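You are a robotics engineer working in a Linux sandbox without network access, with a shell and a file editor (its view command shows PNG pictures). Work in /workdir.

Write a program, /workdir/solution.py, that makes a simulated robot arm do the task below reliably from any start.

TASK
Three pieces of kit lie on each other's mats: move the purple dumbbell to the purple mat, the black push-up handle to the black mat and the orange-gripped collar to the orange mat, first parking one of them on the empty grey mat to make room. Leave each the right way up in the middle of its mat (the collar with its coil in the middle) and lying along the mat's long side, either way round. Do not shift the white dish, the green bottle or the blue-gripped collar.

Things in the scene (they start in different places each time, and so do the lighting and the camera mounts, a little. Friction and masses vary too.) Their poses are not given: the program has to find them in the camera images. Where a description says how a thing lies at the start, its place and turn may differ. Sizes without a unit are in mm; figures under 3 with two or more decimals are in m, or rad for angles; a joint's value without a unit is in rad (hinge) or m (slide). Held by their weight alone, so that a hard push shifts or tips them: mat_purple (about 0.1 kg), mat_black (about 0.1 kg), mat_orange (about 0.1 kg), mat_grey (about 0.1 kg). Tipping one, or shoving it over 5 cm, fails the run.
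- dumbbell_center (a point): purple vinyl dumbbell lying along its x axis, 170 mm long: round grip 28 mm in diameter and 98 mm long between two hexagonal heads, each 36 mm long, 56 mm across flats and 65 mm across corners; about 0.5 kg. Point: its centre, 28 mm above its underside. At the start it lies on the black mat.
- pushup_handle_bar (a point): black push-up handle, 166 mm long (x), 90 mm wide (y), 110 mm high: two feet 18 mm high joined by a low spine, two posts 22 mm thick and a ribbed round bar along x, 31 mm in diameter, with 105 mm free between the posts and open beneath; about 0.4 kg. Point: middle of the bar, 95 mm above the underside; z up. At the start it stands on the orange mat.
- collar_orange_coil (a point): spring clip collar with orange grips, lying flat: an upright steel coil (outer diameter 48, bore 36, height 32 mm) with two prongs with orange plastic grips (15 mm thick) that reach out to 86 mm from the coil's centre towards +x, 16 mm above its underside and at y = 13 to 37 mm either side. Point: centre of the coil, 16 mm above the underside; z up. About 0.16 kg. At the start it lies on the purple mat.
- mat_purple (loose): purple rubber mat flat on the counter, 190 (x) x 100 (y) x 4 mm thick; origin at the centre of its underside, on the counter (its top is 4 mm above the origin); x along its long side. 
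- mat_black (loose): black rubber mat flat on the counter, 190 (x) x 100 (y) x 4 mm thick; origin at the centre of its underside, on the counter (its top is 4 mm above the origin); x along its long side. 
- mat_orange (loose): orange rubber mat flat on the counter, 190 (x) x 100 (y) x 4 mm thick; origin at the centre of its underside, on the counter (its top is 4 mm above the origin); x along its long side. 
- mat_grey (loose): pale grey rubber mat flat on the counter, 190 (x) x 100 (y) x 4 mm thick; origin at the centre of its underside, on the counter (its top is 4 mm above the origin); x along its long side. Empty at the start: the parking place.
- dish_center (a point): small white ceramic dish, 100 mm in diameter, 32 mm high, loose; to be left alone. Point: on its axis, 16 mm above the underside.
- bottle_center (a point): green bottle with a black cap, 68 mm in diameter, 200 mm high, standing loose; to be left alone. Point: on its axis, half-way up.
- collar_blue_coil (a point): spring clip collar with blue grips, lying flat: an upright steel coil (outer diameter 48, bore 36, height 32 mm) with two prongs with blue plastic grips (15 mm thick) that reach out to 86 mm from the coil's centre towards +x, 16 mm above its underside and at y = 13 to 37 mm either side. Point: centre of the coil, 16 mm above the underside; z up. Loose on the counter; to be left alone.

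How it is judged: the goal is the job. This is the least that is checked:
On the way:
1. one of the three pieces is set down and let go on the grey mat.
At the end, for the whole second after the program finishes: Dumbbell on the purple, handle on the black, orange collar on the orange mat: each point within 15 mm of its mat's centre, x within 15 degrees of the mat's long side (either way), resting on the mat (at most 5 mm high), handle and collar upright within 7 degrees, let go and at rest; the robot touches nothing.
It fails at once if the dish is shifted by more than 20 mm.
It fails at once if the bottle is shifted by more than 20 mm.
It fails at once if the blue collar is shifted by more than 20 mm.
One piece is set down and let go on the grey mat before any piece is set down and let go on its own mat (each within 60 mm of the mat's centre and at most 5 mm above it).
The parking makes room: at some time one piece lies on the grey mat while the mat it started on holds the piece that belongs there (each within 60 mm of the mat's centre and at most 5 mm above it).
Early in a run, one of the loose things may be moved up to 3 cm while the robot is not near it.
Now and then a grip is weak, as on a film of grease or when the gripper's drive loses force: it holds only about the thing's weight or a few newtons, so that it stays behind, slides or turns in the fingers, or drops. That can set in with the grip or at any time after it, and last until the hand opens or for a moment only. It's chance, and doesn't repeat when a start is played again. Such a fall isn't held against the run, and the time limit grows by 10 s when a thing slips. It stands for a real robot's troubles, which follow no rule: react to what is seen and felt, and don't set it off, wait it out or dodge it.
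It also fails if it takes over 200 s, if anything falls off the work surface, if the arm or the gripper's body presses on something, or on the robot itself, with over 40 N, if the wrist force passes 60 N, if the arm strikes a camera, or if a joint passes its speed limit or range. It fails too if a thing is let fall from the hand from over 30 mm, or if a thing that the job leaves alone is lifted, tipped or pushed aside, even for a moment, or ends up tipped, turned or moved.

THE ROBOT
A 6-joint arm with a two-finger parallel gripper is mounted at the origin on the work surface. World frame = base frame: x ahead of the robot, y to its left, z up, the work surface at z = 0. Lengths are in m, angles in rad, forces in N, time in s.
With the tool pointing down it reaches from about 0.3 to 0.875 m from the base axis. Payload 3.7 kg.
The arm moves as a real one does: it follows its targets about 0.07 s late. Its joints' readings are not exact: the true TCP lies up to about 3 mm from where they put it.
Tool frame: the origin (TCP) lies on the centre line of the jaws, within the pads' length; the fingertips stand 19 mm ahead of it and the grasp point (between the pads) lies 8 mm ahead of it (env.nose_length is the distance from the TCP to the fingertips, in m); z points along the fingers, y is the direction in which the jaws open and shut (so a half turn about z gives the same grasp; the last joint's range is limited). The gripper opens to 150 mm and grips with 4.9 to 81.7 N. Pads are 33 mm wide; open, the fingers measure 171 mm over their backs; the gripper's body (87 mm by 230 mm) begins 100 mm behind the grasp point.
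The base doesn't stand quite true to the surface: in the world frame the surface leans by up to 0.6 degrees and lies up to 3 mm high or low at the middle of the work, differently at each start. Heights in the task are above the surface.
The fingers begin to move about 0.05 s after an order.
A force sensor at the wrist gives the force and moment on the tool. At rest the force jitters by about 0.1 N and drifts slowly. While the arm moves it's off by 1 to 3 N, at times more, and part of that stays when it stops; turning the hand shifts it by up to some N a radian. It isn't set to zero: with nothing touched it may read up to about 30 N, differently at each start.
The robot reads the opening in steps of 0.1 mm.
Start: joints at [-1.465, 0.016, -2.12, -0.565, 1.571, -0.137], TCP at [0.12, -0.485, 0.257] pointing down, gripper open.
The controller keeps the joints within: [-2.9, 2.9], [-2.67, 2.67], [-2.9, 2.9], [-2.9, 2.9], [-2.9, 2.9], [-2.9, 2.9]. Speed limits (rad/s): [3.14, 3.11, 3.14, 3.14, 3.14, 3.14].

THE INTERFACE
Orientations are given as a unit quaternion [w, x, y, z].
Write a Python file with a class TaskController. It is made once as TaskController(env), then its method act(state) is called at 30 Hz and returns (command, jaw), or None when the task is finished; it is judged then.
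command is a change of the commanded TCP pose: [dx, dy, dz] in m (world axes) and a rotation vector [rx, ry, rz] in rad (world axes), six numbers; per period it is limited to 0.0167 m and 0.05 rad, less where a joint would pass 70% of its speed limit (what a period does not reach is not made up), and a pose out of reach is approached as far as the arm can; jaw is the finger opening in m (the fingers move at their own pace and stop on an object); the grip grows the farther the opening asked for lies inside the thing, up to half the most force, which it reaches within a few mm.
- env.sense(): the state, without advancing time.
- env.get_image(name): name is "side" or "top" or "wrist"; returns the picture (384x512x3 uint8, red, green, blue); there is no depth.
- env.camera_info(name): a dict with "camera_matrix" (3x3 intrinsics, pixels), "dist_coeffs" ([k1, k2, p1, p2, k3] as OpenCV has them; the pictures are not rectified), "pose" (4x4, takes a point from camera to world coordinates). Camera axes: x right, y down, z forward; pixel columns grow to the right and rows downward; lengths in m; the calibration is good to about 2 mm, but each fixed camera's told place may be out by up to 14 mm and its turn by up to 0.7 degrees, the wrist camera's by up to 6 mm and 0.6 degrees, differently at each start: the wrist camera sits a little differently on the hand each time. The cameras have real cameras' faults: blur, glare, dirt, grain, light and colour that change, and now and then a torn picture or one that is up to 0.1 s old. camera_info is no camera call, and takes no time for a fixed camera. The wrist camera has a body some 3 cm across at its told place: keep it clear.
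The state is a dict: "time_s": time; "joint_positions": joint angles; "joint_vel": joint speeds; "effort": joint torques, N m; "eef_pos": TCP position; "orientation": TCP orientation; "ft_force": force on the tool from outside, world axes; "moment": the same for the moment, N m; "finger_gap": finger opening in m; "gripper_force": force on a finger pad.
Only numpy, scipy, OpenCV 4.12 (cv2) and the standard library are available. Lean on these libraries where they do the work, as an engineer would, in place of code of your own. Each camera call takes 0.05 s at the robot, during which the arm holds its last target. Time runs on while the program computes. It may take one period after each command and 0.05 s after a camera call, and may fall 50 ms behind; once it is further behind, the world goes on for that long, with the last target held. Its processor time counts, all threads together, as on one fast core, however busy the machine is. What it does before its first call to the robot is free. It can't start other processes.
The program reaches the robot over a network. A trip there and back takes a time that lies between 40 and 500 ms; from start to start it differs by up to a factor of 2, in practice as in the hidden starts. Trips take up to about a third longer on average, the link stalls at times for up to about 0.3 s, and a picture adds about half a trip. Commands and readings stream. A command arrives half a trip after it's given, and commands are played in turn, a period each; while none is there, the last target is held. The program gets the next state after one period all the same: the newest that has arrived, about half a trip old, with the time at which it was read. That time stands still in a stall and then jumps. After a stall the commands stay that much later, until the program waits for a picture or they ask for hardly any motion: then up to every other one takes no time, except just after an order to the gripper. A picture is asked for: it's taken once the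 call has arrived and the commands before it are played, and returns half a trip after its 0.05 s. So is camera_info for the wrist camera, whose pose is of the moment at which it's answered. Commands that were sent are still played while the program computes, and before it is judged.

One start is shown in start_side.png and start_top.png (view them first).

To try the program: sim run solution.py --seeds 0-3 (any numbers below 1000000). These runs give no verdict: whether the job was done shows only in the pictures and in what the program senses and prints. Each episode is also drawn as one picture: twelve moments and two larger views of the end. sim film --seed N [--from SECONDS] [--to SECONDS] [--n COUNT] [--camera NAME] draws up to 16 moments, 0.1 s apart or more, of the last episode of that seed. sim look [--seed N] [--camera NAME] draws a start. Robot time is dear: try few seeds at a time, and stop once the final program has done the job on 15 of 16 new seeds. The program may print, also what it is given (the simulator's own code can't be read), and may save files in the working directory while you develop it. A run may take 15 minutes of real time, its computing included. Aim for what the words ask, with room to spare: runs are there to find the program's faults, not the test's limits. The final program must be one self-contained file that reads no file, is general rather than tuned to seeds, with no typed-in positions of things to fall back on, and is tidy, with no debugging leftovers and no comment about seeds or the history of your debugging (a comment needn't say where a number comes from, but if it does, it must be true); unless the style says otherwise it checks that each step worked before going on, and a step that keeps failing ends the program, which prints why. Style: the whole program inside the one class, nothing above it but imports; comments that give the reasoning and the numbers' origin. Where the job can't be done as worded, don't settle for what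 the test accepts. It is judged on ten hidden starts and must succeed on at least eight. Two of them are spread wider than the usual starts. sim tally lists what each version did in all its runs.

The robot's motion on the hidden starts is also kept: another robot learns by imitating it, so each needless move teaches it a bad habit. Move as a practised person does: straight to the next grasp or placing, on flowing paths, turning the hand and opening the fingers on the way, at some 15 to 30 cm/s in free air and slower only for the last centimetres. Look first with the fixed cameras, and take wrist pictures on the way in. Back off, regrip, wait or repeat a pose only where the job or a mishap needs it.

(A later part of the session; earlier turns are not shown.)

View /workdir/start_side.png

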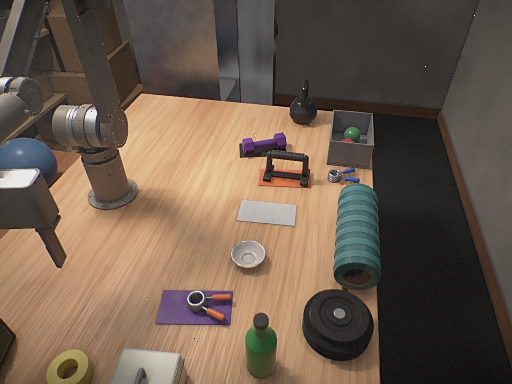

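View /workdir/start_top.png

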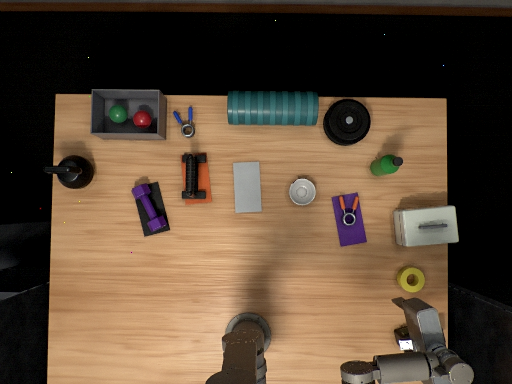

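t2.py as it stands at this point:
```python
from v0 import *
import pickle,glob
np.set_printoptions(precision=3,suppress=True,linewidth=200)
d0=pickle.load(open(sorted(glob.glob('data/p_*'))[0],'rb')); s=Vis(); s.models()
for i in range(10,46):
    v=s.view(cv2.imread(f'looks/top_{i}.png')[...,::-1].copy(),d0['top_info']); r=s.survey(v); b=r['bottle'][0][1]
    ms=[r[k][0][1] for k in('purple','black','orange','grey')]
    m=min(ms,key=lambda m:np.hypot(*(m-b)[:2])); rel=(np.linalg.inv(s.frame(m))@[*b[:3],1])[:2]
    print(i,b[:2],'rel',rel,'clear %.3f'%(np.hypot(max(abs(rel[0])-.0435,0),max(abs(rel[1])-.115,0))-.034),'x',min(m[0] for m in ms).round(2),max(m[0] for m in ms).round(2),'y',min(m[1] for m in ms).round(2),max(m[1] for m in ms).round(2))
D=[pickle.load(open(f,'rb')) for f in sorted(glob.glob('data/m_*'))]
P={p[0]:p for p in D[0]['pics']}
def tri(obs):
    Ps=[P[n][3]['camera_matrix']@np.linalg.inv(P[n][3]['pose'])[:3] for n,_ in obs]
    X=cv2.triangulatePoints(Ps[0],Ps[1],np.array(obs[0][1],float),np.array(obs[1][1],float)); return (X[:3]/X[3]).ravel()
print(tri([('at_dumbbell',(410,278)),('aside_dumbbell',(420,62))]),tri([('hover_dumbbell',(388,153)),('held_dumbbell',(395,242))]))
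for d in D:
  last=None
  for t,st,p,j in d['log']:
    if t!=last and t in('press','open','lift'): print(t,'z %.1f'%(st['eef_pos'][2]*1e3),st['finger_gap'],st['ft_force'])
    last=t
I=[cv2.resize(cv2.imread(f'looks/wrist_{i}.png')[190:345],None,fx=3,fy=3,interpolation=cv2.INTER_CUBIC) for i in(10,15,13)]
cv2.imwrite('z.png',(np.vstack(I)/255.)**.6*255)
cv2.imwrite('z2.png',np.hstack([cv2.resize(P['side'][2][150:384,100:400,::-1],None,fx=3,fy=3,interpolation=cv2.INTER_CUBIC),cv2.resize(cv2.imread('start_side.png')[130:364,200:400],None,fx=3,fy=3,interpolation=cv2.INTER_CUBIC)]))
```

```bash
cd /workdir; cat > solution.py <<'E'
import itertools

import cv2
import numpy as np
from scipy.interpolate import BSpline
from scipy.spatial import ConvexHull
from scipy.spatial.transform import Rotation


class TaskController:
    """Moves three pieces of gym kit to their own mats, parking one on the grey mat first.

    The top camera gives a rough map (it may be 30 mm out). Each grasp and each placing is
    aimed from one wrist picture taken on the way in, by fitting the outlines of 3D models.
    A placing ends by touch, and is checked in a picture taken as the fingers open.

    A thing's pose is a 4x4 matrix at the point named in the task (a mat's: the middle of its
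    top). The hand's pose is (x, y, z, yaw, pitch) of a frame at the TCP with z up the fingers,
    y across the jaws and x towards the wrist camera. Units are m, rad, N and s, unless a
    comment says mm. The job is a generator that yields one command per period.
    """

    # ---- From the task's description.
    PERIOD = 1 / 30
    START_MAT = {"dumbbell": "black", "handle": "orange", "collar": "purple"}
    OWN_MAT = {"dumbbell": "purple", "handle": "black", "collar": "orange"}
    MATS = ("purple", "black", "orange", "grey")
    BYSTANDERS = ("dish", "bottle", "blue collar")
    MAT_THICKNESS = 0.004
    POINT_HEIGHT = {"dumbbell": 0.028, "handle": 0.095, "collar": 0.016,
                    "dish": 0.016, "bottle": 0.100, "blue collar": 0.016}
    GRIP_WIDTH = {"dumbbell": 0.028, "handle": 0.031, "collar": 0.048}

    # ---- Grasping.
    # TCP above the piece's point. The fingertips, 19 mm lower, then reach 15 mm past a bar's
    # axis, and stay 6 mm above the mat beside the collar's coil.
    TCP_ABOVE_POINT = {"dumbbell": 0.004, "handle": 0.004, "collar": 0.009}
    OPENING_SPARE = 0.026   # 13 mm a side: the fingers' backs stay within a mat's width
    SQUEEZE = 0.010         # full force comes within a few mm, and an empty hand closes visibly
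    GAP_TOLERANCE = 0.004   # the gap on a held piece reads up to 2 mm below its width
    FIRM_GRIP = 25.0        # a sound grip reads 41 N
    TOUCH = 4.0             # above the force sensor's error in slow motion (up to 3 N)
    BUMP = 12.0             # the same in fast motion, with room to spare
    TRIES = 4

    # ---- Motion.
    SPEED = 0.28
    ACCELERATION = 0.9
    TURN_RADIUS = 0.22      # a turn counts as travel at this radius: 1.3 rad/s at full speed
    LIFT = 0.055            # the fingertips clear a piece that stays behind; a drop is short
    CREEP = 0.008           # touch is felt some 0.35 s late: 3 mm, at about 6 N/mm under 20 N
    CLEARANCE = 0.030       # as much as a thing may be moved, or the rough map may be out

    # ---- Vision.
    # Typical colours in the top camera. Normalised correlation needs only their contrasts.
    RGB = {"wood": (215, 170, 120), "purple": (92, 42, 130), "black": (35, 32, 32),
           "orange": (205, 85, 40), "grey": (185, 185, 185), "white": (215, 212, 208),
           "green": (75, 160, 65), "steel": (140, 135, 135), "blue": (40, 70, 160)}
    # Brightness and two colour differences, so that hue counts for more than shading.
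    OPPONENT = np.array([[1 / 3, 1 / 3, 1 / 3], [1.2, -1.2, 0], [0, -1.2, 1.2]], np.float32)
    LINEAR = ((np.arange(256) / 255) ** 2.2).astype(np.float32)     # undoes the gamma
    SEEN = 0.55             # share of an outline that must lie on edges in the picture
    # A placing is redone beyond about half of what the task allows (15 mm, 15 degrees).
    PLACE_TOLERANCE = 0.008
    TURN_TOLERANCE = np.radians(8)

    def __init__(self, env):
        cv2.setNumThreads(1)    # the processor time of all threads counts
        self.env = env
        self.shape = self._shapes()
        self.footprint = self._footprints()
        self.pose = {}          # best known pose of each thing
        self.rough = {}         # top-camera poses of what the wrist camera has not seen yet
        self.map_errors = []    # (place, wrist minus top camera's reading) at the mats seen
        self.mount = None       # wrist camera in the hand's frame
        self.lens = None
        self.state = None
        self.hand = None        # commanded pose
        self.jaw = None         # commanded opening
        self.held = None        # name of the piece in the hand
        self.in_hand = None     # its pose in the hand's frame
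        self.steps = self._job()

    def act(self, state):
        self.state = state
        try:
            return next(self.steps), self.jaw
        except StopIteration:
            return None
        except RuntimeError as reason:
            print(f"Stopped: {reason}")
            return None

    # ------------------------------------------------------------------ the job

    def _job(self):
        self.hand = self._coords(self._measured_hand())
        self.jaw = self.state["finger_gap"]
        self._survey()
        self._calibrate_wrist_camera()
        for piece, mat in min(map(self._moves, self.OWN_MAT), key=self._effort):
            yield from self._transfer(piece, mat)
        yield from self._follow(self._spline([self.hand, self._raised(self.hand, 0.07)]))
        yield from self._wait(8)
        print("Done: each piece lies on its own mat.")

    def _moves(self, parked):
        """The four moves that follow from parking this piece: each fills the mat just freed."""
        owner = {mat: piece for piece, mat in self.OWN_MAT.items()}
        moves, piece = [(parked, "grey")], parked
        for _ in range(3):
            free = self.START_MAT[piece]
            piece = owner[free]
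            moves.append((piece, free))
        return moves

    def _effort(self, moves):
        """Length of a plan, plus surcharges for its risks."""
        poses, at = dict(self.pose), self.hand[:2]
        effort = 0.3 * (moves[0][0] == "handle")    # it alone can topple: rather carry it once
        for piece, mat in moves:
            start, end = poses[piece][:2, 3], poses[mat][:2, 3]
            effort += np.linalg.norm(start - at) + np.linalg.norm(end - start)
            poses[piece], at = self._on(piece, poses[mat]), end
            # A piece that has yet to move may jut over this mat.
            others = self._obstacles([p for p in self.OWN_MAT if p != piece], poses)
            aside, _ = self._gaps(poses[piece][None], self.footprint[piece], others)
            effort += 100 * max(0, 0.01 - aside.min())
        return effort

    def _transfer(self, piece, mat):
        """Look, grasp, carry, set down and check; after a mishap, start over from the look."""
        trouble = None
        for _ in range(self.TRIES):
            yield from self._look_at(piece, mishap=trouble is not None)
            if trouble and self._placed(piece, mat):
                return
            trouble = ((yield from self._grasp(piece, mat))
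                       or (yield from self._carry(piece, mat))
                       or (yield from self._set_down(piece, mat))
                       or self._check(piece, mat))
            if not trouble:
                return
            print(f"{piece} to the {mat} mat: {trouble}")
        raise RuntimeError(f"the {piece} is not on the {mat} mat after {self.TRIES} tries")

    def _look_at(self, piece, mishap):
        """Go to just above the piece, and measure it and the mat it lies on."""
        self.jaw = max(self.jaw, self._opening(piece)) if mishap else self.jaw
        for attempt in range(self.TRIES):
            # From 85 mm above the grasp and 35 mm short of it, a whole mat shows beyond the
            # fingers. After a mishap the piece may be elsewhere: from higher up more shows.
            wide = mishap or attempt > 0
            x, y, z, yaw, _ = self._coords(self.pose[piece])
            yaw = self._handy_yaw(yaw, x, y)
            hover = np.array([x - 0.035 * np.cos(yaw), y - 0.035 * np.sin(yaw),
                              z + (0.14 if wide else 0.09), yaw, 0])
            yield from self._follow(self._route(hover), opening=self._opening(piece))
            yield from self._wait(4)
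            if self._measure_lying(self._wrist_view(), piece, wide):
                return
            if attempt > 0:
                self._search_from_top(piece)
        raise RuntimeError(f"the {piece} cannot be found lying the right way up")

    def _grasp(self, piece, mat):
        grasp = self._choose_grasp(piece, mat)
        force = self.state["ft_force"][2]
        path = self._descent(grasp)
        landed = yield from self._follow(
            path, limit=0.03 + 4 * (path[:, 2] - grasp[2]),
            stop=lambda: self.state["ft_force"][2] - force > self.BUMP)
        if not landed:
            yield from self._relieve()
            return "the fingers met something on the way down"
        width = self.GRIP_WIDTH[piece]
        self.jaw = width - self.SQUEEZE
        for _ in range(45):     # closing takes 0.3 s, a trip and a stall up to 1 s more
            yield from self._wait(1)
            gripped = abs(self.state["finger_gap"] - width) < self.GAP_TOLERANCE
            if gripped and self.state["gripper_force"] > self.FIRM_GRIP:
                self.held = piece
                self.in_hand = np.linalg.inv(self._frame(grasp)) @ self.pose[piece]
                return None
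        yield from self._let_go(piece)
        return "the grip is weak" if gripped else "the fingers did not close on it"

    def _carry(self, piece, mat):
        """Bring the piece to just above the mat; measure the mat, and the piece in the hand."""
        for _ in range(self.TRIES):
            # 15 mm short of the goal, the mat's far end shows beyond the piece.
            hover = self._raised(self._placing(piece, mat, self.in_hand), self.LIFT)
            hover[:2] -= 0.015 * np.array([np.cos(hover[3]), np.sin(hover[3])])
            yield from self._follow(self._route(hover), stop=self._lost, brake=True)
            if self.held:
                yield from self._wait(4)
                view = self._wrist_view()
            if self._lost():
                return "it slipped out of the fingers"
            self._measure_held(view)
            if self._measure_mat(view, mat, piece):
                self._measure_bystanders(view)
                return None
        raise RuntimeError(f"the {mat} mat cannot be found")

    def _set_down(self, piece, mat):
        """Lower the piece, creeping from just above the expected height until it is felt."""
        goal = self._placing(piece, mat, self.in_hand)
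        force = self.state["ft_force"][2]
        path = self._descent(goal, beyond=0.012)
        above = np.maximum(path[:, 2] - goal[2] - 0.001, 0)

        def touched():
            return self.state["ft_force"][2] - force > self.TOUCH

        yield from self._follow(path, limit=self.CREEP + 2.2 * above,
                                stop=lambda: self._lost() or touched())
        if self._lost():
            return "it slipped out of the fingers"
        self.pose[piece] = self._on(piece, self._measured_hand() @ self.in_hand,
                                    self.pose[mat][2, 3])
        yield from self._let_go(piece)
        return None

    def _check(self, piece, mat):
        """With the fingers just open: does the piece lie in the middle of the mat?"""
        view = self._wrist_view()
        self._measure_mat(view, mat, piece)
        pose, seen = self._fit_lying(view, piece, self.pose[piece], 0.012, 0.15)
        if seen < self.SEEN:
            return "it is not seen where it was let go"
        self.pose[piece] = pose
        return None if self._placed(piece, mat) else "it lies off the mat's middle"

    def _placed(self, piece, mat):
        x, y, _, yaw, _ = self._coords(np.linalg.inv(self.pose[mat]) @ self.pose[piece])
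        return (np.hypot(x, y) < self.PLACE_TOLERANCE
                and abs(np.sin(yaw)) < np.sin(self.TURN_TOLERANCE))

    def _lost(self):
        """Whether the hand is empty. If newly so, the piece is taken to lie below it."""
        if self.held and self.state["finger_gap"] < self.GRIP_WIDTH[self.held] - self.GAP_TOLERANCE:
            pose = self._measured_hand() @ self.in_hand
            level = self.pose[self._nearest_mat(pose)][2, 3]
            self.pose[self.held], self.held = self._on(self.held, pose, level), None
        return self.held is None

    def _let_go(self, piece):
        self.jaw, self.held = self._opening(piece), None
        yield from self._relieve()
        yield from self._wait(6)    # with the 3 periods above, the fingers' time to open

    def _relieve(self):
        """Take back what was commanded beyond the height that the arm is known to have reached."""
        start, excess = self.hand, max(self.state["eef_pos"][2] - self.hand[2], 0)
        for share in (0.5, 0.85, 1):
            yield self._step(self._raised(start, share * excess))

    # ------------------------------------------------------------------ hand poses

    def _opening(self, piece):
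        return self.GRIP_WIDTH[piece] + self.OPENING_SPARE

    @staticmethod
    def _handy_yaw(yaw, x, y):
        """Of two yaws half a turn apart, the one with the wrist camera facing outwards.

        That keeps the last joint within about 130 degrees of its middle.
        """
        outwards = np.arctan2(y, x) / 2
        return outwards + (yaw - outwards + np.pi / 2) % np.pi - np.pi / 2

    def _choose_grasp(self, piece, mat):
        """Square on, unless a slant keeps the hand clearer of things here or at the mat.

        The round coil can be gripped at a turn, a bar with the hand leaning along it.
        """
        x, y, z, yaw, _ = self._coords(self.pose[piece])
        square = np.array([x, y, z + self.TCP_ABOVE_POINT[piece], self._handy_yaw(yaw, x, y), 0])
        slant = np.array([0, 0, 0, 0.45, 0] if piece == "collar" else [0, 0, 0.002, 0, 0.26])
        others = self._obstacles([n for n in self.footprint if n != piece], self.pose)

        def crowding(grasp):
            in_hand = np.linalg.inv(self._frame(grasp)) @ self.pose[piece]
            ends = self._frame(np.array([grasp, self._placing(piece, mat, in_hand)]))
            gaps = np.maximum(*self._gaps(ends, self._hand_footprint(), others))
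            return np.maximum(0.02 - gaps.min(axis=(1, 2)), 0).sum()

        options = [square, square + slant, square + slant * [1, 1, 1, -1, -1]]
        return options[np.argmin([crowding(g) + 0.003 * (g is not square) for g in options])]

    def _placing(self, piece, mat, in_hand):
        """The hand pose that lays the piece level along the middle of the mat."""
        options = [self._coords(self._on(piece, self.pose[mat]) @ self._frame([0, 0, 0, turn, 0])
                                @ np.linalg.inv(in_hand)) for turn in (0, np.pi)]
        return min(options, key=lambda h: abs(h[3] - self._handy_yaw(h[3], h[0], h[1])))

    # ------------------------------------------------------------------ paths

    def _route(self, goal):
        """The cheapest of a family of smooth paths, differing in height and sideways bow."""
        start = self.hand
        chord = goal[:2] - start[:2]
        length = np.linalg.norm(chord)
        across = np.array([-chord[1], chord[0]]) / max(length, 0.25)    # short moves bow less
        corner = min(0.12 / max(length, 1e-3), 0.3)
        shares = np.array([0, corner, 0.5, 1 - corner, 1])

        # Next to a piece, the hand must first rise straight up, out of its way.
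        level = self.pose[self._nearest_mat(self._frame(start))][2, 3]
        near = [p for p in self.OWN_MAT if np.linalg.norm(self.pose[p][:2, 3] - start[:2]) < 0.03]
        if self.held:
            lowest = self.pose[self.held][2, 3] - self.in_hand[2, 3] + self.LIFT
        else:
            lowest = max([level + self.POINT_HEIGHT[p] + 0.075 for p in near], default=0)

        paths = []
        for rise, bow in itertools.product((0, 0.025, 0.05, 0.08, 0.115, 0.18),
                                           (0, -0.05, 0.05, -0.1, 0.1, -0.16, 0.16, -0.22, 0.22)):
            first = max(start[2], lowest)
            cruise = min(first, goal[2]) + rise
            points = start + np.outer(shares, goal - start)
            points[:, :2] += np.outer(np.sin(np.pi * shares) ** 0.7 * bow, across)
            points[:, 2] = np.interp(shares, (0, 1), (max(first, cruise), max(goal[2], cruise)))
            paths.append(self._spline([start, *points, goal]))
        return min(paths, key=self._path_cost())

    def _path_cost(self):
        """A function that prices a path in metres: its length plus surcharges."""
        others = self._obstacles([n for n in self.footprint if n != self.held], self.pose)
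        hand = self._hand_footprint()
        # The clutter round the counter is not modelled: stay between the mats and the base.
        free = ConvexHull([self.pose[m][:2, 3] for m in self.MATS] + [self.hand[:2], (0, 0)])

        def cost(path):
            path = path[::3]
            steps = np.linalg.norm(np.gradient(path[:, :3], axis=0), axis=1)
            frames = self._frame(path)
            gap = np.maximum(*self._gaps(frames, hand, others)).min(axis=(1, 2))
            rate = np.ones(len(path))
            if self.held:
                load = frames @ self.in_hand
                aside, above = self._gaps(load, self.footprint[self.held], others)
                gap = np.minimum(gap, np.maximum(aside, above).min(axis=(1, 2)))
                # A weight is better carried past things than over them, and low.
                rate += 2.0 * (aside.min(axis=(1, 2)) < 0.01)
                rate += 4.0 * np.maximum(path[:, 2] - path[-1, 2], 0)
            outside = (path[:, :2] @ free.equations[:, :2].T + free.equations[:, 2]).max(axis=1)
            too_close = 0.32 - np.linalg.norm(path[:, :2], axis=1)     # the reach starts at 0.3
            rate += 200 * (np.maximum(outside - 0.03, 0) + np.maximum(too_close, 0))
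            rate += 20 * (np.maximum(1 - gap / self.CLEARANCE, 0)) ** 2
            return steps @ rate

        return cost

    def _descent(self, goal, beyond=0.0):
        """A path that lines up with the goal in its upper third, then drops straight to it."""
        height = self.hand[2] - goal[2]
        return self._spline([self.hand, self._raised(goal, 0.9 * height),
                             self._raised(goal, 0.4 * height), self._raised(goal, -beyond)])

    @staticmethod
    def _spline(points):
        """Samples of the B-spline that rounds off the corners between these hand poses."""
        points = np.array(points)
        points = points[np.r_[True, np.abs(np.diff(points, axis=0)).max(axis=1) > 1e-6]]
        degree = min(2, len(points) - 1)
        knots = np.pad(np.linspace(0, 1, len(points) - degree + 1), degree, mode="edge")
        return BSpline(knots, points, degree)(np.linspace(0, 1, 91))

    def _gaps(self, frames, moving, fixed):
        """Sideways and upward gaps (frame x moving x fixed) between two sets of upright discs."""
        at = frames[:, :3, :3] @ moving[:, :3].T + frames[:, :3, 3:]
        aside = np.hypot(at[:, 0, :, None] - fixed[:, 0], at[:, 1, :, None] - fixed[:, 1])
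        return aside - moving[:, 3, None] - fixed[:, 3], at[:, 2, :, None] - fixed[:, 2]

    def _obstacles(self, names, poses):
        """The things' discs in the world, as rows of (x, y, top, radius)."""
        rows = []
        for name in names:
            discs = self.footprint[name]
            rows.append(np.c_[self._moved(poses[name], discs[:, [0, 1, 4]]), discs[:, 3]])
        return np.vstack(rows)

    # ------------------------------------------------------------------ motion

    def _follow(self, path, limit=np.inf, stop=None, brake=False, opening=None):
        """Move along a path. Returns False if stop() cut it short.

        limit caps the speed at each sample. brake eases to a halt instead of stopping dead.
        opening is given to the fingers once they have come 60 mm, clear of the last piece.
        """
        moves = np.diff(path, axis=0) * [1, 1, 1, self.TURN_RADIUS, self.TURN_RADIUS]
        steps = np.linalg.norm(moves, axis=1) + 1e-9
        along = np.r_[0, np.cumsum(steps)]
        bend = np.linalg.norm(np.diff(moves / steps[:, None], axis=0), axis=1) / steps[1:]
        speed = np.r_[0, np.sqrt(1.5 * self.ACCELERATION / (bend + 1e-6)), 0]
        speed = np.minimum(np.minimum(speed, limit), self.SPEED)
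        # No faster anywhere than the acceleration allows to and from every other sample.
        apart = np.abs(along[:, None] - along)
        speed = np.sqrt((speed ** 2 + 2 * self.ACCELERATION * apart).min(axis=1))
        times = np.r_[0, np.cumsum(2 * steps / (speed[1:] + speed[:-1]))]
        ticks = np.arange(self.PERIOD, times[-1] + self.PERIOD, self.PERIOD)
        # A running mean over five periods takes the jerk out of starts and stops.
        progress = np.r_[np.zeros(4), np.interp(ticks, times, along), np.full(4, along[-1])]
        progress = np.convolve(progress, np.ones(5) / 5, "valid")

        def pose_at(distance):
            return np.array([np.interp(distance, along, column) for column in path.T])

        done = pace = 0.0
        for distance in progress:
            if stop and stop():
                while brake and pace > 0:
                    done, pace = done + pace, pace - 1.5 * self.ACCELERATION * self.PERIOD ** 2
                    yield self._step(pose_at(done))
                return False
            if opening and distance >= min(0.06, along[-1] / 2):
                self.jaw = opening
            done, pace = distance, distance - done
            yield self._step(pose_at(distance))
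        return True

    def _step(self, hand):
        """The command that takes the commanded pose to this one."""
        turn = self._frame(hand)[:3, :3] @ self._frame(self.hand)[:3, :3].T
        command = np.r_[hand[:3] - self.hand[:3], Rotation.from_matrix(turn).as_rotvec()]
        self.hand = hand
        return command

    def _wait(self, periods):
        for _ in range(periods):
            yield np.zeros(6)

    # ------------------------------------------------------------------ measuring

    def _survey(self):
        """Map everything roughly from the top camera."""
        for _ in range(self.TRIES):
            view, found, scores = self._top_view(), {}, {}
            riders = {mat: piece for piece, mat in self.START_MAT.items() if piece != "collar"}
            # The most distinct things first: what they cover is then ruled out for the rest.
            for name in ("black", "orange", "purple", "grey", *self.BYSTANDERS):
                parts = list(self.shape[name])
                if name in riders:
                    lift = [0, 0, self.POINT_HEIGHT[riders[name]]]
                    parts += [(points + lift, c) for points, c in self.shape[riders[name]]]
                scores[name], found[name] = self._search(view, name, parts, found.values())
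            # Mats score 0.6 to 0.9; the best match elsewhere, if one is hidden, less.
            if min(scores[mat] for mat in self.MATS) > 0.55:
                break
        else:
            raise RuntimeError("the top camera does not show all four mats")
        for piece, mat in self.START_MAT.items():
            turns = np.arange(-3.14, 3.14, 0.2) if piece == "collar" else np.arange(-0.6, 0.61, 0.1)
            found[piece] = self._match(view, self.shape[piece], self._on(piece, found[mat]),
                                       0.05, turns, 0.003, mat)[0][1]
        self.rough, self.pose = found, dict(found)

    def _search(self, view, name, parts, taken):
        """Best (score, pose) of a model anywhere within the arm's reach in a top view."""
        is_round = name in ("dish", "bottle")
        span = np.pi if "collar" in name else np.pi / 2
        turns = [0] if is_round else np.arange(-span, span, 0.35)
        middle = self._frame([0.55, 0, self.POINT_HEIGHT.get(name, self.MAT_THICKNESS), 0, 0])
        taken, results = [pose[:2, 3] for pose in taken], []
        for _, pose in self._match(view, parts, middle, 0.62, turns, 0.008, "wood", peaks=5):
            at = pose[:2, 3]
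            if (len(results) < 4 and at[0] > 0.1 and 0.25 < np.linalg.norm(at) < 1.0
                    and all(np.linalg.norm(at - other) > 0.075 for other in taken)):
                taken.append(at)
                turns = [0] if is_round else np.arange(-0.24, 0.25, 0.08)
                results.append(self._match(view, parts, pose, 0.03, turns, 0.004, "wood")[0])
        return max(results, key=lambda result: result[0], default=(0, middle))

    def _search_from_top(self, piece):
        """Find a piece that has got away from the wrist camera; clear matches only."""
        taken = [self.pose[n] for n in self.footprint if n != piece]
        taken += [self.pose[self.OWN_MAT[piece]]]
        score, pose = self._search(self._top_view(), piece, self.shape[piece], taken)
        if score > 0.6:
            self.pose[piece] = pose

    def _calibrate_wrist_camera(self):
        """Correct the camera's told mount (up to 6 mm out) by where it sees the hand itself."""
        self.lens = self.env.camera_info("wrist")
        self.state = self.env.sense()
        self.mount = np.linalg.inv(self._measured_hand()) @ self.lens["pose"]
        parts = [(self._moved(np.linalg.inv(self.mount), points), colour)
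                 for points, colour in self._hand_shape(self.state["finger_gap"])]
        for _ in range(self.TRIES):
            view = self._view(self.env.get_image("wrist"), self.lens, np.eye(4))
            shift, seen = self._fit(view, parts, np.eye(4), [0.007, 0.007, 0.006, 0, 0, 0],
                                    [0.004, 0.004, 0.004, 0.006, 0.006, 0.006])
            if seen > self.SEEN:
                self.mount = self.mount @ np.linalg.inv(shift)
                return
        raise RuntimeError("the wrist camera does not show the fingers")

    def _measure_lying(self, view, piece, wide):
        """Update a lying piece, and what is around it, from a wrist view. True if it is seen."""
        guess = self.pose[piece]
        mat = self._nearest_mat(guess)
        turns = np.arange(-0.45, 0.46, 0.09)
        if wide or piece == "collar":
            span = np.pi if piece == "collar" else np.pi / 2
            turns = np.arange(-span, span, 0.18)

        def starts():
            # Colour finds it on a ground of another colour; on its own mat only edges do.
            for ground in (mat, "wood"):
                if ground != self.OWN_MAT[piece]:
                    for _, pose in self._match(view, self.shape[piece], guess,
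                                               0.14 if wide else 0.06, turns, 0.004, ground)[:2]:
                        yield pose, 0.012, 0.15
            yield guess, 0.05, 0.4

        best, most = None, self.SEEN
        for start, reach, turn in starts():
            pose, seen = self._fit_lying(view, piece, start, reach, turn, height_error=0.004)
            if seen > most:
                best, most = pose, seen
            if most > 0.8:
                break
        if best is None:
            return False
        self.pose[piece] = best
        self.rough.pop(piece, None)

        # The mat's apparent size gives the surface's height, which in turn steadies the piece.
        mat = self._nearest_mat(best)
        self._measure_mat(view, mat, piece)
        x, y = (np.linalg.inv(self.pose[mat]) @ best)[:2, 3]
        on_mat = abs(x) < 0.11 and abs(y) < 0.06
        level = self.pose[mat][2, 3] - (0 if on_mat else self.MAT_THICKNESS)
        self.pose[piece], _ = self._fit_lying(view, piece, self._on(piece, best, level), 0, 0)
        self._measure_bystanders(view)
        return True

    def _measure_held(self, view):
        """Update the piece's pose in the hand: it may have slid down, tilted or turned."""
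        hand = view["hand"]
        turn = 0.2 if self.held == "collar" else 0      # flat pads keep a bar square
        pose, seen = self._fit(view, self.shape[self.held], hand @ self.in_hand,
                               [0, 0, 0.018, 0, 0.45, turn],
                               [0.002, 0.002, 0.006, 0.002, 0.1, 0.02 + turn / 2])
        if seen > self.SEEN:
            self.in_hand = np.linalg.inv(hand) @ pose
        self.pose[self.held] = hand @ self.in_hand

    def _measure_mat(self, view, mat, piece):
        """Update a mat, of which the piece hides a part. True if it is seen."""
        cover = [(self._moved(self.pose[piece], points), c) for points, c in self.shape[piece]]
        # A mat seen before is known in height, but may have been moved since.
        first = mat in self.rough
        pose, seen = self._fit(view, self.shape[mat], self.pose[mat],
                               [0.05, 0.05, 0, 0, 0, 0.25] if first else [0.035, 0.035, 0, 0, 0, 0.15],
                               [0.03, 0.03, 0.006 if first else 0.001, 0, 0, 0.2], cover)
        if seen < self.SEEN:
            return False
        self.pose[mat] = pose
        if first:
            # The top camera's error changes slowly over the counter: correct the rest of the
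            # rough map by the errors found so far, the nearer ones counting most.
            self.map_errors.append((pose[:2, 3], pose[:3, 3] - self.rough.pop(mat)[:3, 3]))
            places, errors = map(np.array, zip(*self.map_errors))
            for name, rough in self.rough.items():
                weights = 1 / (np.sum((places - rough[:2, 3]) ** 2, axis=1) + 0.01)
                self.pose[name] = self._frame([*np.average(errors, 0, weights), 0, 0]) @ rough
        return True

    def _measure_bystanders(self, view):
        """Update the dish and the bottle when they are close by and show well."""
        for name in ("dish", "bottle"):
            if np.linalg.norm(self.pose[name][:2, 3] - view["hand"][:2, 3]) < 0.22:
                pose, seen = self._fit_lying(view, name, self.pose[name], 0.04, 0)
                if seen > 0.75:
                    self.pose[name] = pose
                    self.rough.pop(name, None)

    def _nearest_mat(self, pose):
        return min(self.MATS, key=lambda m: np.linalg.norm((self.pose[m] - pose)[:2, 3]))

    # ------------------------------------------------------------------ pictures

    def _top_view(self):
        info = self.env.camera_info("top")
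        return self._view(self.env.get_image("top"), info, info["pose"])

    def _wrist_view(self):
        """A picture from the hand at rest, with the hand itself blanked out."""
        image = self.env.get_image("wrist")
        self.state = self.env.sense()
        hand = self._measured_hand()
        # The controller does not make up for a command it had to clip.
        if np.abs((self._coords(hand) - self.hand) / [1, 1, 1, 5, 5]).max() > 0.006:
            self.hand = self._coords(hand)
        view = self._view(image, self.lens, hand @ self.mount)
        view["hand"] = hand
        view["light"] = self._blanked(view, [(self._moved(hand, points), colour) for points, colour
                                             in self._hand_shape(self.state["finger_gap"])])
        return view

    def _view(self, image, lens, camera):
        """The picture without hot pixels and distortion, and its pinhole projection."""
        image = cv2.undistort(cv2.medianBlur(image, 3), lens["camera_matrix"], lens["dist_coeffs"])
        light = cv2.GaussianBlur(self.LINEAR[image], (0, 0), 0.8)
        light[:3], light[-3:], light[:, :3], light[:, -3:] = np.nan, np.nan, np.nan, np.nan
        return {"colour": cv2.transform(image.astype(np.float32), self.OPPONENT), "light": light,
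                "projection": lens["camera_matrix"] @ np.linalg.inv(camera)[:3],
                "eye": camera[:3, 3]}

    def _blanked(self, view, parts):
        """The view's light with NaN where these parts (world points) are, and 3 px round them."""
        mask = np.zeros(view["light"].shape[:2], np.uint8)
        for points, _ in parts:
            pixels, _ = self._project(view["projection"], points)
            cv2.fillConvexPoly(mask, cv2.convexHull(pixels.round().astype(np.int32)), 1)
        light = view["light"].copy()
        light[cv2.dilate(mask, np.ones((7, 7), np.uint8)) > 0] = np.nan
        return light

    def _match(self, view, parts, pose, reach, turns, cell, ground, peaks=1):
        """Colour search round a pose: a list of (score, pose), the best first.

        For each turn, the picture is warped onto a level grid through the model, the model is
        painted on that grid as the camera would see it, and the two are correlated.
        """
        level = np.mean([points[:, 2].mean() for points, _ in parts])
        margin, cells, results = 0.012, int(reach / cell), []
        for turn in turns:
            plane = pose @ self._frame([0, 0, level, turn, 0])
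            eye = self._moved(np.linalg.inv(plane), view["eye"])
            shadows = [eye[:2] + (p[:, :2] - eye[:2]) * eye[2] / (eye[2] + level - p[:, 2:])
                       for p, _ in parts]
            low = np.vstack(shadows).min(axis=0) - margin
            size = np.ceil((np.vstack(shadows).max(axis=0) + margin - low) / cell).astype(int)
            model = np.full((size[1], size[0], 3), self.RGB[ground], np.float32)
            for shadow, (_, colour) in zip(shadows, parts):
                corners = cv2.convexHull(((shadow - low) / cell * 16).astype(np.int32))
                cv2.fillConvexPoly(model, corners, self.RGB[colour], shift=4)
            model = cv2.GaussianBlur(cv2.transform(model, self.OPPONENT), (3, 3), 0)
            x, y = low - cells * cell
            grid = np.array([[cell, 0, x], [0, cell, y], [0, 0, 0], [0, 0, 1]])
            patch = cv2.warpPerspective(
                view["colour"], view["projection"] @ plane @ grid, tuple(size + 2 * cells),
                flags=cv2.INTER_LINEAR | cv2.WARP_INVERSE_MAP, borderMode=cv2.BORDER_REPLICATE)
            scores = cv2.matchTemplate(patch, model, cv2.TM_CCOEFF_NORMED)
            for _ in range(peaks):
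                _, score, _, at = cv2.minMaxLoc(scores)
                x, y = (np.array(at) - cells) * cell
                results.append((score, plane @ self._frame([x, y, -level, 0, 0])))
                cv2.circle(scores, at, int(0.08 / cell), -1, cv2.FILLED)
        return sorted(results, key=lambda result: -result[0])

    def _fit_lying(self, view, name, pose, reach, turn, height_error=0.001):
        return self._fit(view, self.shape[name], pose, [reach, reach, 0, 0, 0, turn],
                         [0.03, 0.03, height_error, 0, 0, 0.2])

    def _fit(self, view, parts, pose, search, error, cover=()):
        """Fit a model's outline to the picture's edges: (pose, share of the outline on edges).

        search and error are shifts along and turns about the model's own axes: how far to
        search each way, and the guess's standard error. cover lists parts that hide the model.
        """
        light = self._blanked(view, cover) if cover else view["light"]
        change = self._scan(light, view["projection"] @ pose, parts, np.array(search, float))
        stiffness = np.diag(1 / np.maximum(error, 1e-6) ** 2)
        for radius in (7, 5, 4, 4):
            projection = view["projection"] @ pose @ self._nudge(change)
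            points, normals = self._outline(projection, parts, 4)
            pixels, depths = self._project(projection, points)
            offsets, strengths = self._edges(light, pixels, normals, radius)
            shown = np.isfinite(offsets)
            if shown.sum() < 25:    # 100 px of outline: too little of it is in view
                return pose, 0.0
            # Pixels moved along each normal per unit of shift (pull) and of turn.
            pull = (normals @ projection[:2, :3]
                    - np.sum(normals * pixels, axis=1)[:, None] * projection[2, :3]) / depths[:, None]
            slopes = np.c_[pull, np.cross(points, pull)][shown]
            offsets, strengths, step = offsets[shown], strengths[shown], np.zeros(6)
            for scale in (radius / 2, radius / 3, 1, 1):
                # Cauchy weights. Neighbouring samples err alike, so each counts for a half.
                weights = 0.5 * strengths / (1 + ((offsets - slopes @ step) / scale) ** 2)
                step = np.linalg.solve(slopes.T * weights @ slopes + stiffness,
                                       slopes.T @ (weights * offsets) - stiffness @ change)
            change = change + step
        on_edge = (np.abs(offsets - slopes @ step) < 1.5) & (strengths > 0.4)
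        return pose @ self._nudge(change), on_edge.mean()

    def _scan(self, light, projection, parts, search):
        """The change of pose, out of a grid, that lays the outline across the most contrast."""
        # Steps of 3.5 mm and 3 degrees move the outline by about 5 px, the span of the test.
        counts = np.ceil(search / ([0.0035] * 3 + [0.05] * 3)).astype(int)
        axes = [np.linspace(-s, s, 2 * n + 1) for s, n in zip(search, counts)]
        changes = np.stack(np.meshgrid(*axes), axis=-1).reshape(-1, 6)
        points, normals = self._outline(projection, parts, 9)
        seen = (projection @ self._nudge(changes)).astype(np.float32) @ np.float32(
            np.c_[points, np.ones(len(points))].T)
        u, v = seen[:, 0] / seen[:, 2], seen[:, 1] / seen[:, 2]
        du, dv = np.float32(3 * normals.T)
        levels = np.log(light + 0.01)
        outer, inner = (cv2.remap(levels, u + k * du, v + k * dv, cv2.INTER_NEAREST,
                                  borderValue=(np.nan,) * 3) for k in (1, -1))
        contrast = np.abs(outer - inner) @ np.ones(3, np.float32)
        # Saturating, so that faint edges count too; a hidden sample is neither good nor bad.
        merit = np.nan_to_num(contrast / (contrast + 0.6), nan=0.35).mean(axis=1)
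        detour = np.sum((changes / np.maximum(search, 1e-9)) ** 2, axis=1)
        return changes[np.argmax(merit - 0.015 * detour)]

    def _outline(self, projection, parts, spacing):
        """Model points on the parts' outlines, every few pixels, with their image normals.

        Parts are listed from the bottom up, so each is hidden by those after it.
        """
        covered = np.zeros((384, 512), np.uint8)
        all_points, all_normals = [], []
        for vertices, _ in reversed(parts):
            pixels, depths = self._project(projection, vertices)
            ring = cv2.convexHull(pixels.astype(np.float32), returnPoints=False).ravel()
            ring = np.r_[ring, ring[0]]
            sides = np.diff(pixels[ring], axis=0)
            lengths = np.linalg.norm(sides, axis=1) + 1e-9
            along = np.r_[0, np.cumsum(lengths)]
            places = np.arange(spacing / 2, along[-1], spacing)
            side = np.searchsorted(along, places) - 1
            share = (places - along[side]) / lengths[side]
            a, b = ring[side], ring[side + 1]
            u, v = (pixels[a] + share[:, None] * sides[side]).round().astype(int).T
            share = share * depths[a] / (share * depths[a] + (1 - share) * depths[b])
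            keep = covered[v.clip(0, 383), u.clip(0, 511)] == 0
            all_points.append((vertices[a] + share[:, None] * (vertices[b] - vertices[a]))[keep])
            all_normals.append((sides[:, ::-1] * [1, -1] / lengths[:, None])[side][keep])
            corners = pixels[ring].round().astype(np.int32)
            cv2.fillConvexPoly(covered, corners, 1)
            cv2.polylines(covered, [corners], True, 1, 3)
        return np.vstack(all_points), np.vstack(all_normals)

    @staticmethod
    def _edges(light, pixels, normals, radius):
        """Along each normal: offset to the likeliest edge (NaN if hidden) and its strength, 0..1."""
        reach = np.arange(-radius - 2, radius + 3)
        u, v = np.float32(pixels.T[:, :, None] + normals.T[:, :, None] * reach)
        profile = cv2.remap(light, u, v, cv2.INTER_LINEAR, borderValue=(np.nan,) * 3)
        hidden = np.isnan(profile[:, radius - 1:radius + 6]).any(axis=(1, 2))
        # Relative to the brightness there, so that edges count alike in light and in shade.
        level = np.nan_to_num(profile[:, radius - 1:radius + 6]).mean(axis=1, keepdims=True) + 0.01
        slope = np.nan_to_num(np.abs((profile[:, 2:] - profile[:, :-2]) / level).sum(axis=2))
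        before, here, after = slope[:, :-2], slope[:, 1:-1], slope[:, 2:]
        strength = here / (here + 0.35) * ((here >= before) & (here > after))
        best = np.argmax(strength * np.exp(-0.5 * (reach[2:-2] / radius) ** 2), axis=1)
        before, here, after, strength = (values[np.arange(len(best)), best]
                                         for values in (before, here, after, strength))
        peak = np.clip((after - before) / (2 * (2 * here - before - after) + 1e-9), -0.5, 0.5)
        return np.where(hidden, np.nan, best - radius + peak), strength

    # ------------------------------------------------------------------ models

    @staticmethod
    def _box(xs, ys, zs):
        """Corners of a box given in mm."""
        return np.array(list(itertools.product(xs, ys, zs))) / 1000

    @staticmethod
    def _rod(start, end, radius, sides=24):
        """Corners of a prism given in mm. With six sides, lying down, it rests on a flat."""
        axis = np.subtract(end, start) / np.linalg.norm(np.subtract(end, start))
        across = np.cross(axis, (0, 0, 1)) if abs(axis[2]) < 0.9 else np.array([1.0, 0, 0])
        angles = np.arange(sides)[:, None] * 2 * np.pi / sides
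        ring = radius * (np.cos(angles) * across + np.sin(angles) * np.cross(axis, across))
        return np.vstack([start + ring, end + ring]) / 1000

    def _shapes(self):
        """Each thing as convex (corners, colour) parts from the bottom up, about its point.

        Sizes are in mm, from the task's description; details it leaves out are from pictures.
        """
        box, rod, ends = self._box, self._rod, (-1, 1)
        shapes = {mat: [(box((-95, 95), (-50, 50), (-4, 0)), mat)] for mat in self.MATS}
        shapes["dumbbell"] = [(part, "purple") for part in (
            rod((-49, 0, 0), (49, 0, 0), 14),
            *(rod((k * 49, 0, 0), (k * 85, 0, 0), 32.3, 6) for k in ends),
            *(box((k * 49, k * 85), (-16, 16), (28,)) for k in ends))]
        shapes["handle"] = [(part, "black") for part in (
            box((-55, 55), (-12, 12), (-95, -85)),
            *(box((k * 55, k * 83), (-45, 45), (-95, -77)) for k in ends),
            *(np.vstack([rod((k * 69, 0, -77), (k * 69, 0, -76), 11),
                         rod((k * 64, 0, 0), (k * 64, 0, 1), 11)]) for k in ends),
            rod((-55, 0, 0), (55, 0, 0), 15.5))]
        for name, colour in (("collar", "orange"), ("blue collar", "blue")):
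            shapes[name] = [
                *((rod((20, k * 13, 0), (38, k * 18, 0), 3), "steel") for k in ends),
                *((np.vstack([rod((40, k * 18.5, 0), (79, k * 29.5, 0), 7.5),
                              rod((34, k * 17, 0), (85, k * 31, 0), 4)]), colour) for k in ends),
                (rod((0, 0, -13), (0, 0, 13), 24), "steel"),
                (rod((0, 0, 12), (0, 0, 13), 18), "black")]
        shapes["dish"] = [(np.vstack([rod((0, 0, -16), (0, 0, -15), 28),
                                      rod((0, 0, 15), (0, 0, 16), 50)]), "white")]
        shapes["bottle"] = [(np.vstack([rod((0, 0, -100), (0, 0, 30), 34),
                                        rod((0, 0, 30), (0, 0, 65), 14)]), "green"),
                            (rod((0, 0, 80), (0, 0, 100), 15), "black")]
        return shapes

    def _hand_shape(self, gap):
        """Tapering fingers and the body as the wrist camera sees them, in mm in the hand's frame."""
        pad = gap * 500
        fingers = [np.vstack([self._box((-16.5, 16.5), (k * pad, k * (pad + 7)), (-19,)),
                              self._box((-16.5, 18), (k * pad, k * (pad + 20)), (92,))])
                   for k in (-1, 1)]
        body = self._box((-43.5, 43.5), (-115, 115), (92, 120))
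        return [(part, "black") for part in (*fingers, body)]

    @staticmethod
    def _footprints():
        """Upright discs that enclose each thing: rows of (x, y, bottom, radius, top) in mm."""
        collar = [(0, 0, -16, 25, 16), (58, -22, -16, 30, 8), (58, 22, -16, 30, 8)]
        discs = {
            "dumbbell": [(x, 0, -28, 37, 28) for x in (-67, -22, 22, 67)],
            "handle": [(x, 0, -95, 28, 16) for x in (-55, -18, 18, 55)]
                      + [(x, y, -95, 20, -77) for x in (-68, 68) for y in (-29, 29)],
            "collar": collar,
            "blue collar": collar,
            "dish": [(0, 0, -16, 50, 16)],
            "bottle": [(0, 0, -100, 34, 50), (0, 0, -100, 17, 100)]}
        return {name: np.array(rows) / 1000 for name, rows in discs.items()}

    def _hand_footprint(self):
        """The same for the fingers and the body (87 x 230 mm): rows of (x, y, bottom, radius)."""
        finger = max(self.jaw, self.state["finger_gap"]) * 500 + 5
        rows = [(x, y, -19, 9) for x in (-9, 9) for y in (-finger, finger)]
        rows += [(0, y, 92, 44) for y in (-71, 0, 71)]
        rows += [(x, y, 92, 20) for x in (-27, 27) for y in (-98, 98)]
        return np.array(rows) / 1000

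    # ------------------------------------------------------------------ geometry

    def _measured_hand(self):
        """The hand's frame as the robot reads it: the tool frame, half a turn about its x."""
        frame = np.eye(4)
        tool = Rotation.from_quat(self.state["orientation"], scalar_first=True)
        frame[:3, :3], frame[:3, 3] = tool.as_matrix() * [1, -1, -1], self.state["eef_pos"]
        return frame

    def _on(self, piece, where, level=None):
        """The piece lying flat at a pose's place and yaw, on its level unless one is given."""
        x, y, z, yaw, _ = self._coords(where)
        return self._frame([x, y, (z if level is None else level) + self.POINT_HEIGHT[piece], yaw, 0])

    @staticmethod
    def _frame(coords):
        """Matrix (or matrices) of (x, y, z, yaw, pitch)."""
        coords = np.asarray(coords, float)
        frame = np.zeros(coords.shape[:-1] + (4, 4))
        frame[..., :3, :3] = Rotation.from_euler("ZY", coords[..., 3:]).as_matrix()
        frame[..., :3, 3], frame[..., 3, 3] = coords[..., :3], 1
        return frame

    @staticmethod
    def _nudge(change):
        """Matrix (or matrices) of a shift and a rotation vector."""
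        frame = np.zeros(change.shape[:-1] + (4, 4))
        frame[..., :3, :3] = Rotation.from_rotvec(change[..., 3:]).as_matrix()
        frame[..., :3, 3], frame[..., 3, 3] = change[..., :3], 1
        return frame

    @staticmethod
    def _coords(frame):
        return np.r_[frame[:3, 3], np.arctan2(frame[1, 0], frame[0, 0]), -np.arcsin(frame[2, 0])]

    @staticmethod
    def _raised(hand, height):
        return hand + [0, 0, height, 0, 0]

    @staticmethod
    def _moved(frame, points):
        return points @ frame[:3, :3].T + frame[:3, 3]

    @staticmethod
    def _project(projection, points):
        """Pixels and depths of points."""
        seen = points @ projection[:, :3].T + projection[:, 3]
        return seen[:, :2] / seen[:, 2:], seen[:, 2]
E
cat > common.py <<'E'
import pickle,glob,cv2,numpy as np,time
from solution import TaskController as TC
from scipy.spatial.transform import Rotation
np.set_printoptions(precision=2,suppress=True,linewidth=200)
P0=[pickle.load(open(f,'rb')) for f in sorted(glob.glob('data/p_*'))]
D=[pickle.load(open(f,'rb')) for f in sorted(glob.glob('data/m_*'))]
def draw(s,im,view,parts,T,c=(0,255,0),k=2):
    pr=view['projection']@T; pts,n=s._outline(pr,parts,4); px,_=s._project(pr,pts)
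    for u in px: cv2.circle(im,tuple((((u+.5)*k-.5)*16).astype(int)),12,c,-1,cv2.LINE_AA,4)
def big(img,lens,k=2):
    im=cv2.undistort(img,lens['camera_matrix'],lens['dist_coeffs'])[...,::-1]
    return cv2.resize(((im/255.)**.7*255).astype(np.uint8),None,fx=k,fy=k,interpolation=cv2.INTER_CUBIC)
E
cat > t_cal.py <<'E'
from common import *
s=TC(None); s.state=P0[0]['st']; lens=P0[0]['wrist_info']; mount=np.linalg.inv(s._measured_hand())@lens['pose']; print(mount)
ims=[cv2.imread(f'looks/wrist_{i}.png')[...,::-1].copy() for i in range(10,22)]+[p['wrist'][0] for p in P0]+[d['pics'][0][2] for d in D]
out=[];R=[]
for im in ims:
    parts=[(s._moved(np.linalg.inv(mount),p),c) for p,c in s._hand_shape(.15)]
    v=s._view(im,lens,np.eye(4)); t=time.time()
    T,seen=s._fit(v,parts,np.eye(4),[.007,.007,.006,0,0,0],[.004]*3+[.006]*3)
    r=np.r_[T[:3,3]*1e3,np.degrees(Rotation.from_matrix(T[:3,:3]).as_rotvec())];R.append(r)
    print(r,'%.2f %.3f'%(seen,time.time()-t))
    b=big(im,lens,3); draw(s,b,v,parts,T,k=3); out.append(b[570:1050])
print(np.mean(R,0),np.std(R,0))
cv2.imwrite('z.png',np.vstack(out[:3]))
E
python3 t_cal.py
```

View /workdir/z.png

```text
[[-0.   -0.97 -0.23  0.08]
 [-1.    0.   -0.   -0.02]
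 [ 0.    0.23 -0.97  0.19]
 [ 0.    0.    0.    1.  ]]
[-4.11  3.26  0.46 -0.05 -0.14 -0.16] 0.23 0.011
[1.5  7.76 0.12 0.63 0.08 0.12] 0.33 0.008
[-3.68  3.57 -0.12 -0.09 -0.11  0.03] 0.21 0.007
[ 2.62  3.32 -5.73  0.43  0.07  0.3 ] 0.24 0.008
[ 0.54  3.16 -3.54 -0.1  -0.    0.02] 0.24 0.008
[-2.    3.69 -3.12  0.09  0.    0.5 ] 0.20 0.008
[-1.03  2.56 -4.59 -0.55 -0.06  0.02] 0.22 0.009
[ 1.41  0.69  0.85  0.3   0.05 -0.06] 0.18 0.008
[ 0.26  2.15 -5.08 -0.68 -0.01  0.11] 0.19 0.008
[-3.35 -1.19 -1.01 -0.54 -0.1   0.28] 0.17 0.008
[-0.47  3.73 -5.78  0.47 -0.04 -0.28] 0.30 0.008
[ 0.32 -0.5  -5.03  0.08 -0.01  0.04] 0.21 0.008
[-4.01  2.5  -2.96 -0.24 -0.17 -0.18] 0.26 0.008
[ 0.56  2.74 -3.49 -0.4  -0.05 -0.39] 0.24 0.009
[ 3.86  2.83 -2.76 -0.14  0.13  0.43] 0.20 0.008
[-2.2   3.95 -3.38  0.18 -0.01  0.31] 0.21 0.008
[-0.61  2.76 -2.82 -0.04 -0.02  0.07] [2.35 1.94 2.17 0.37 0.08 0.24]
```

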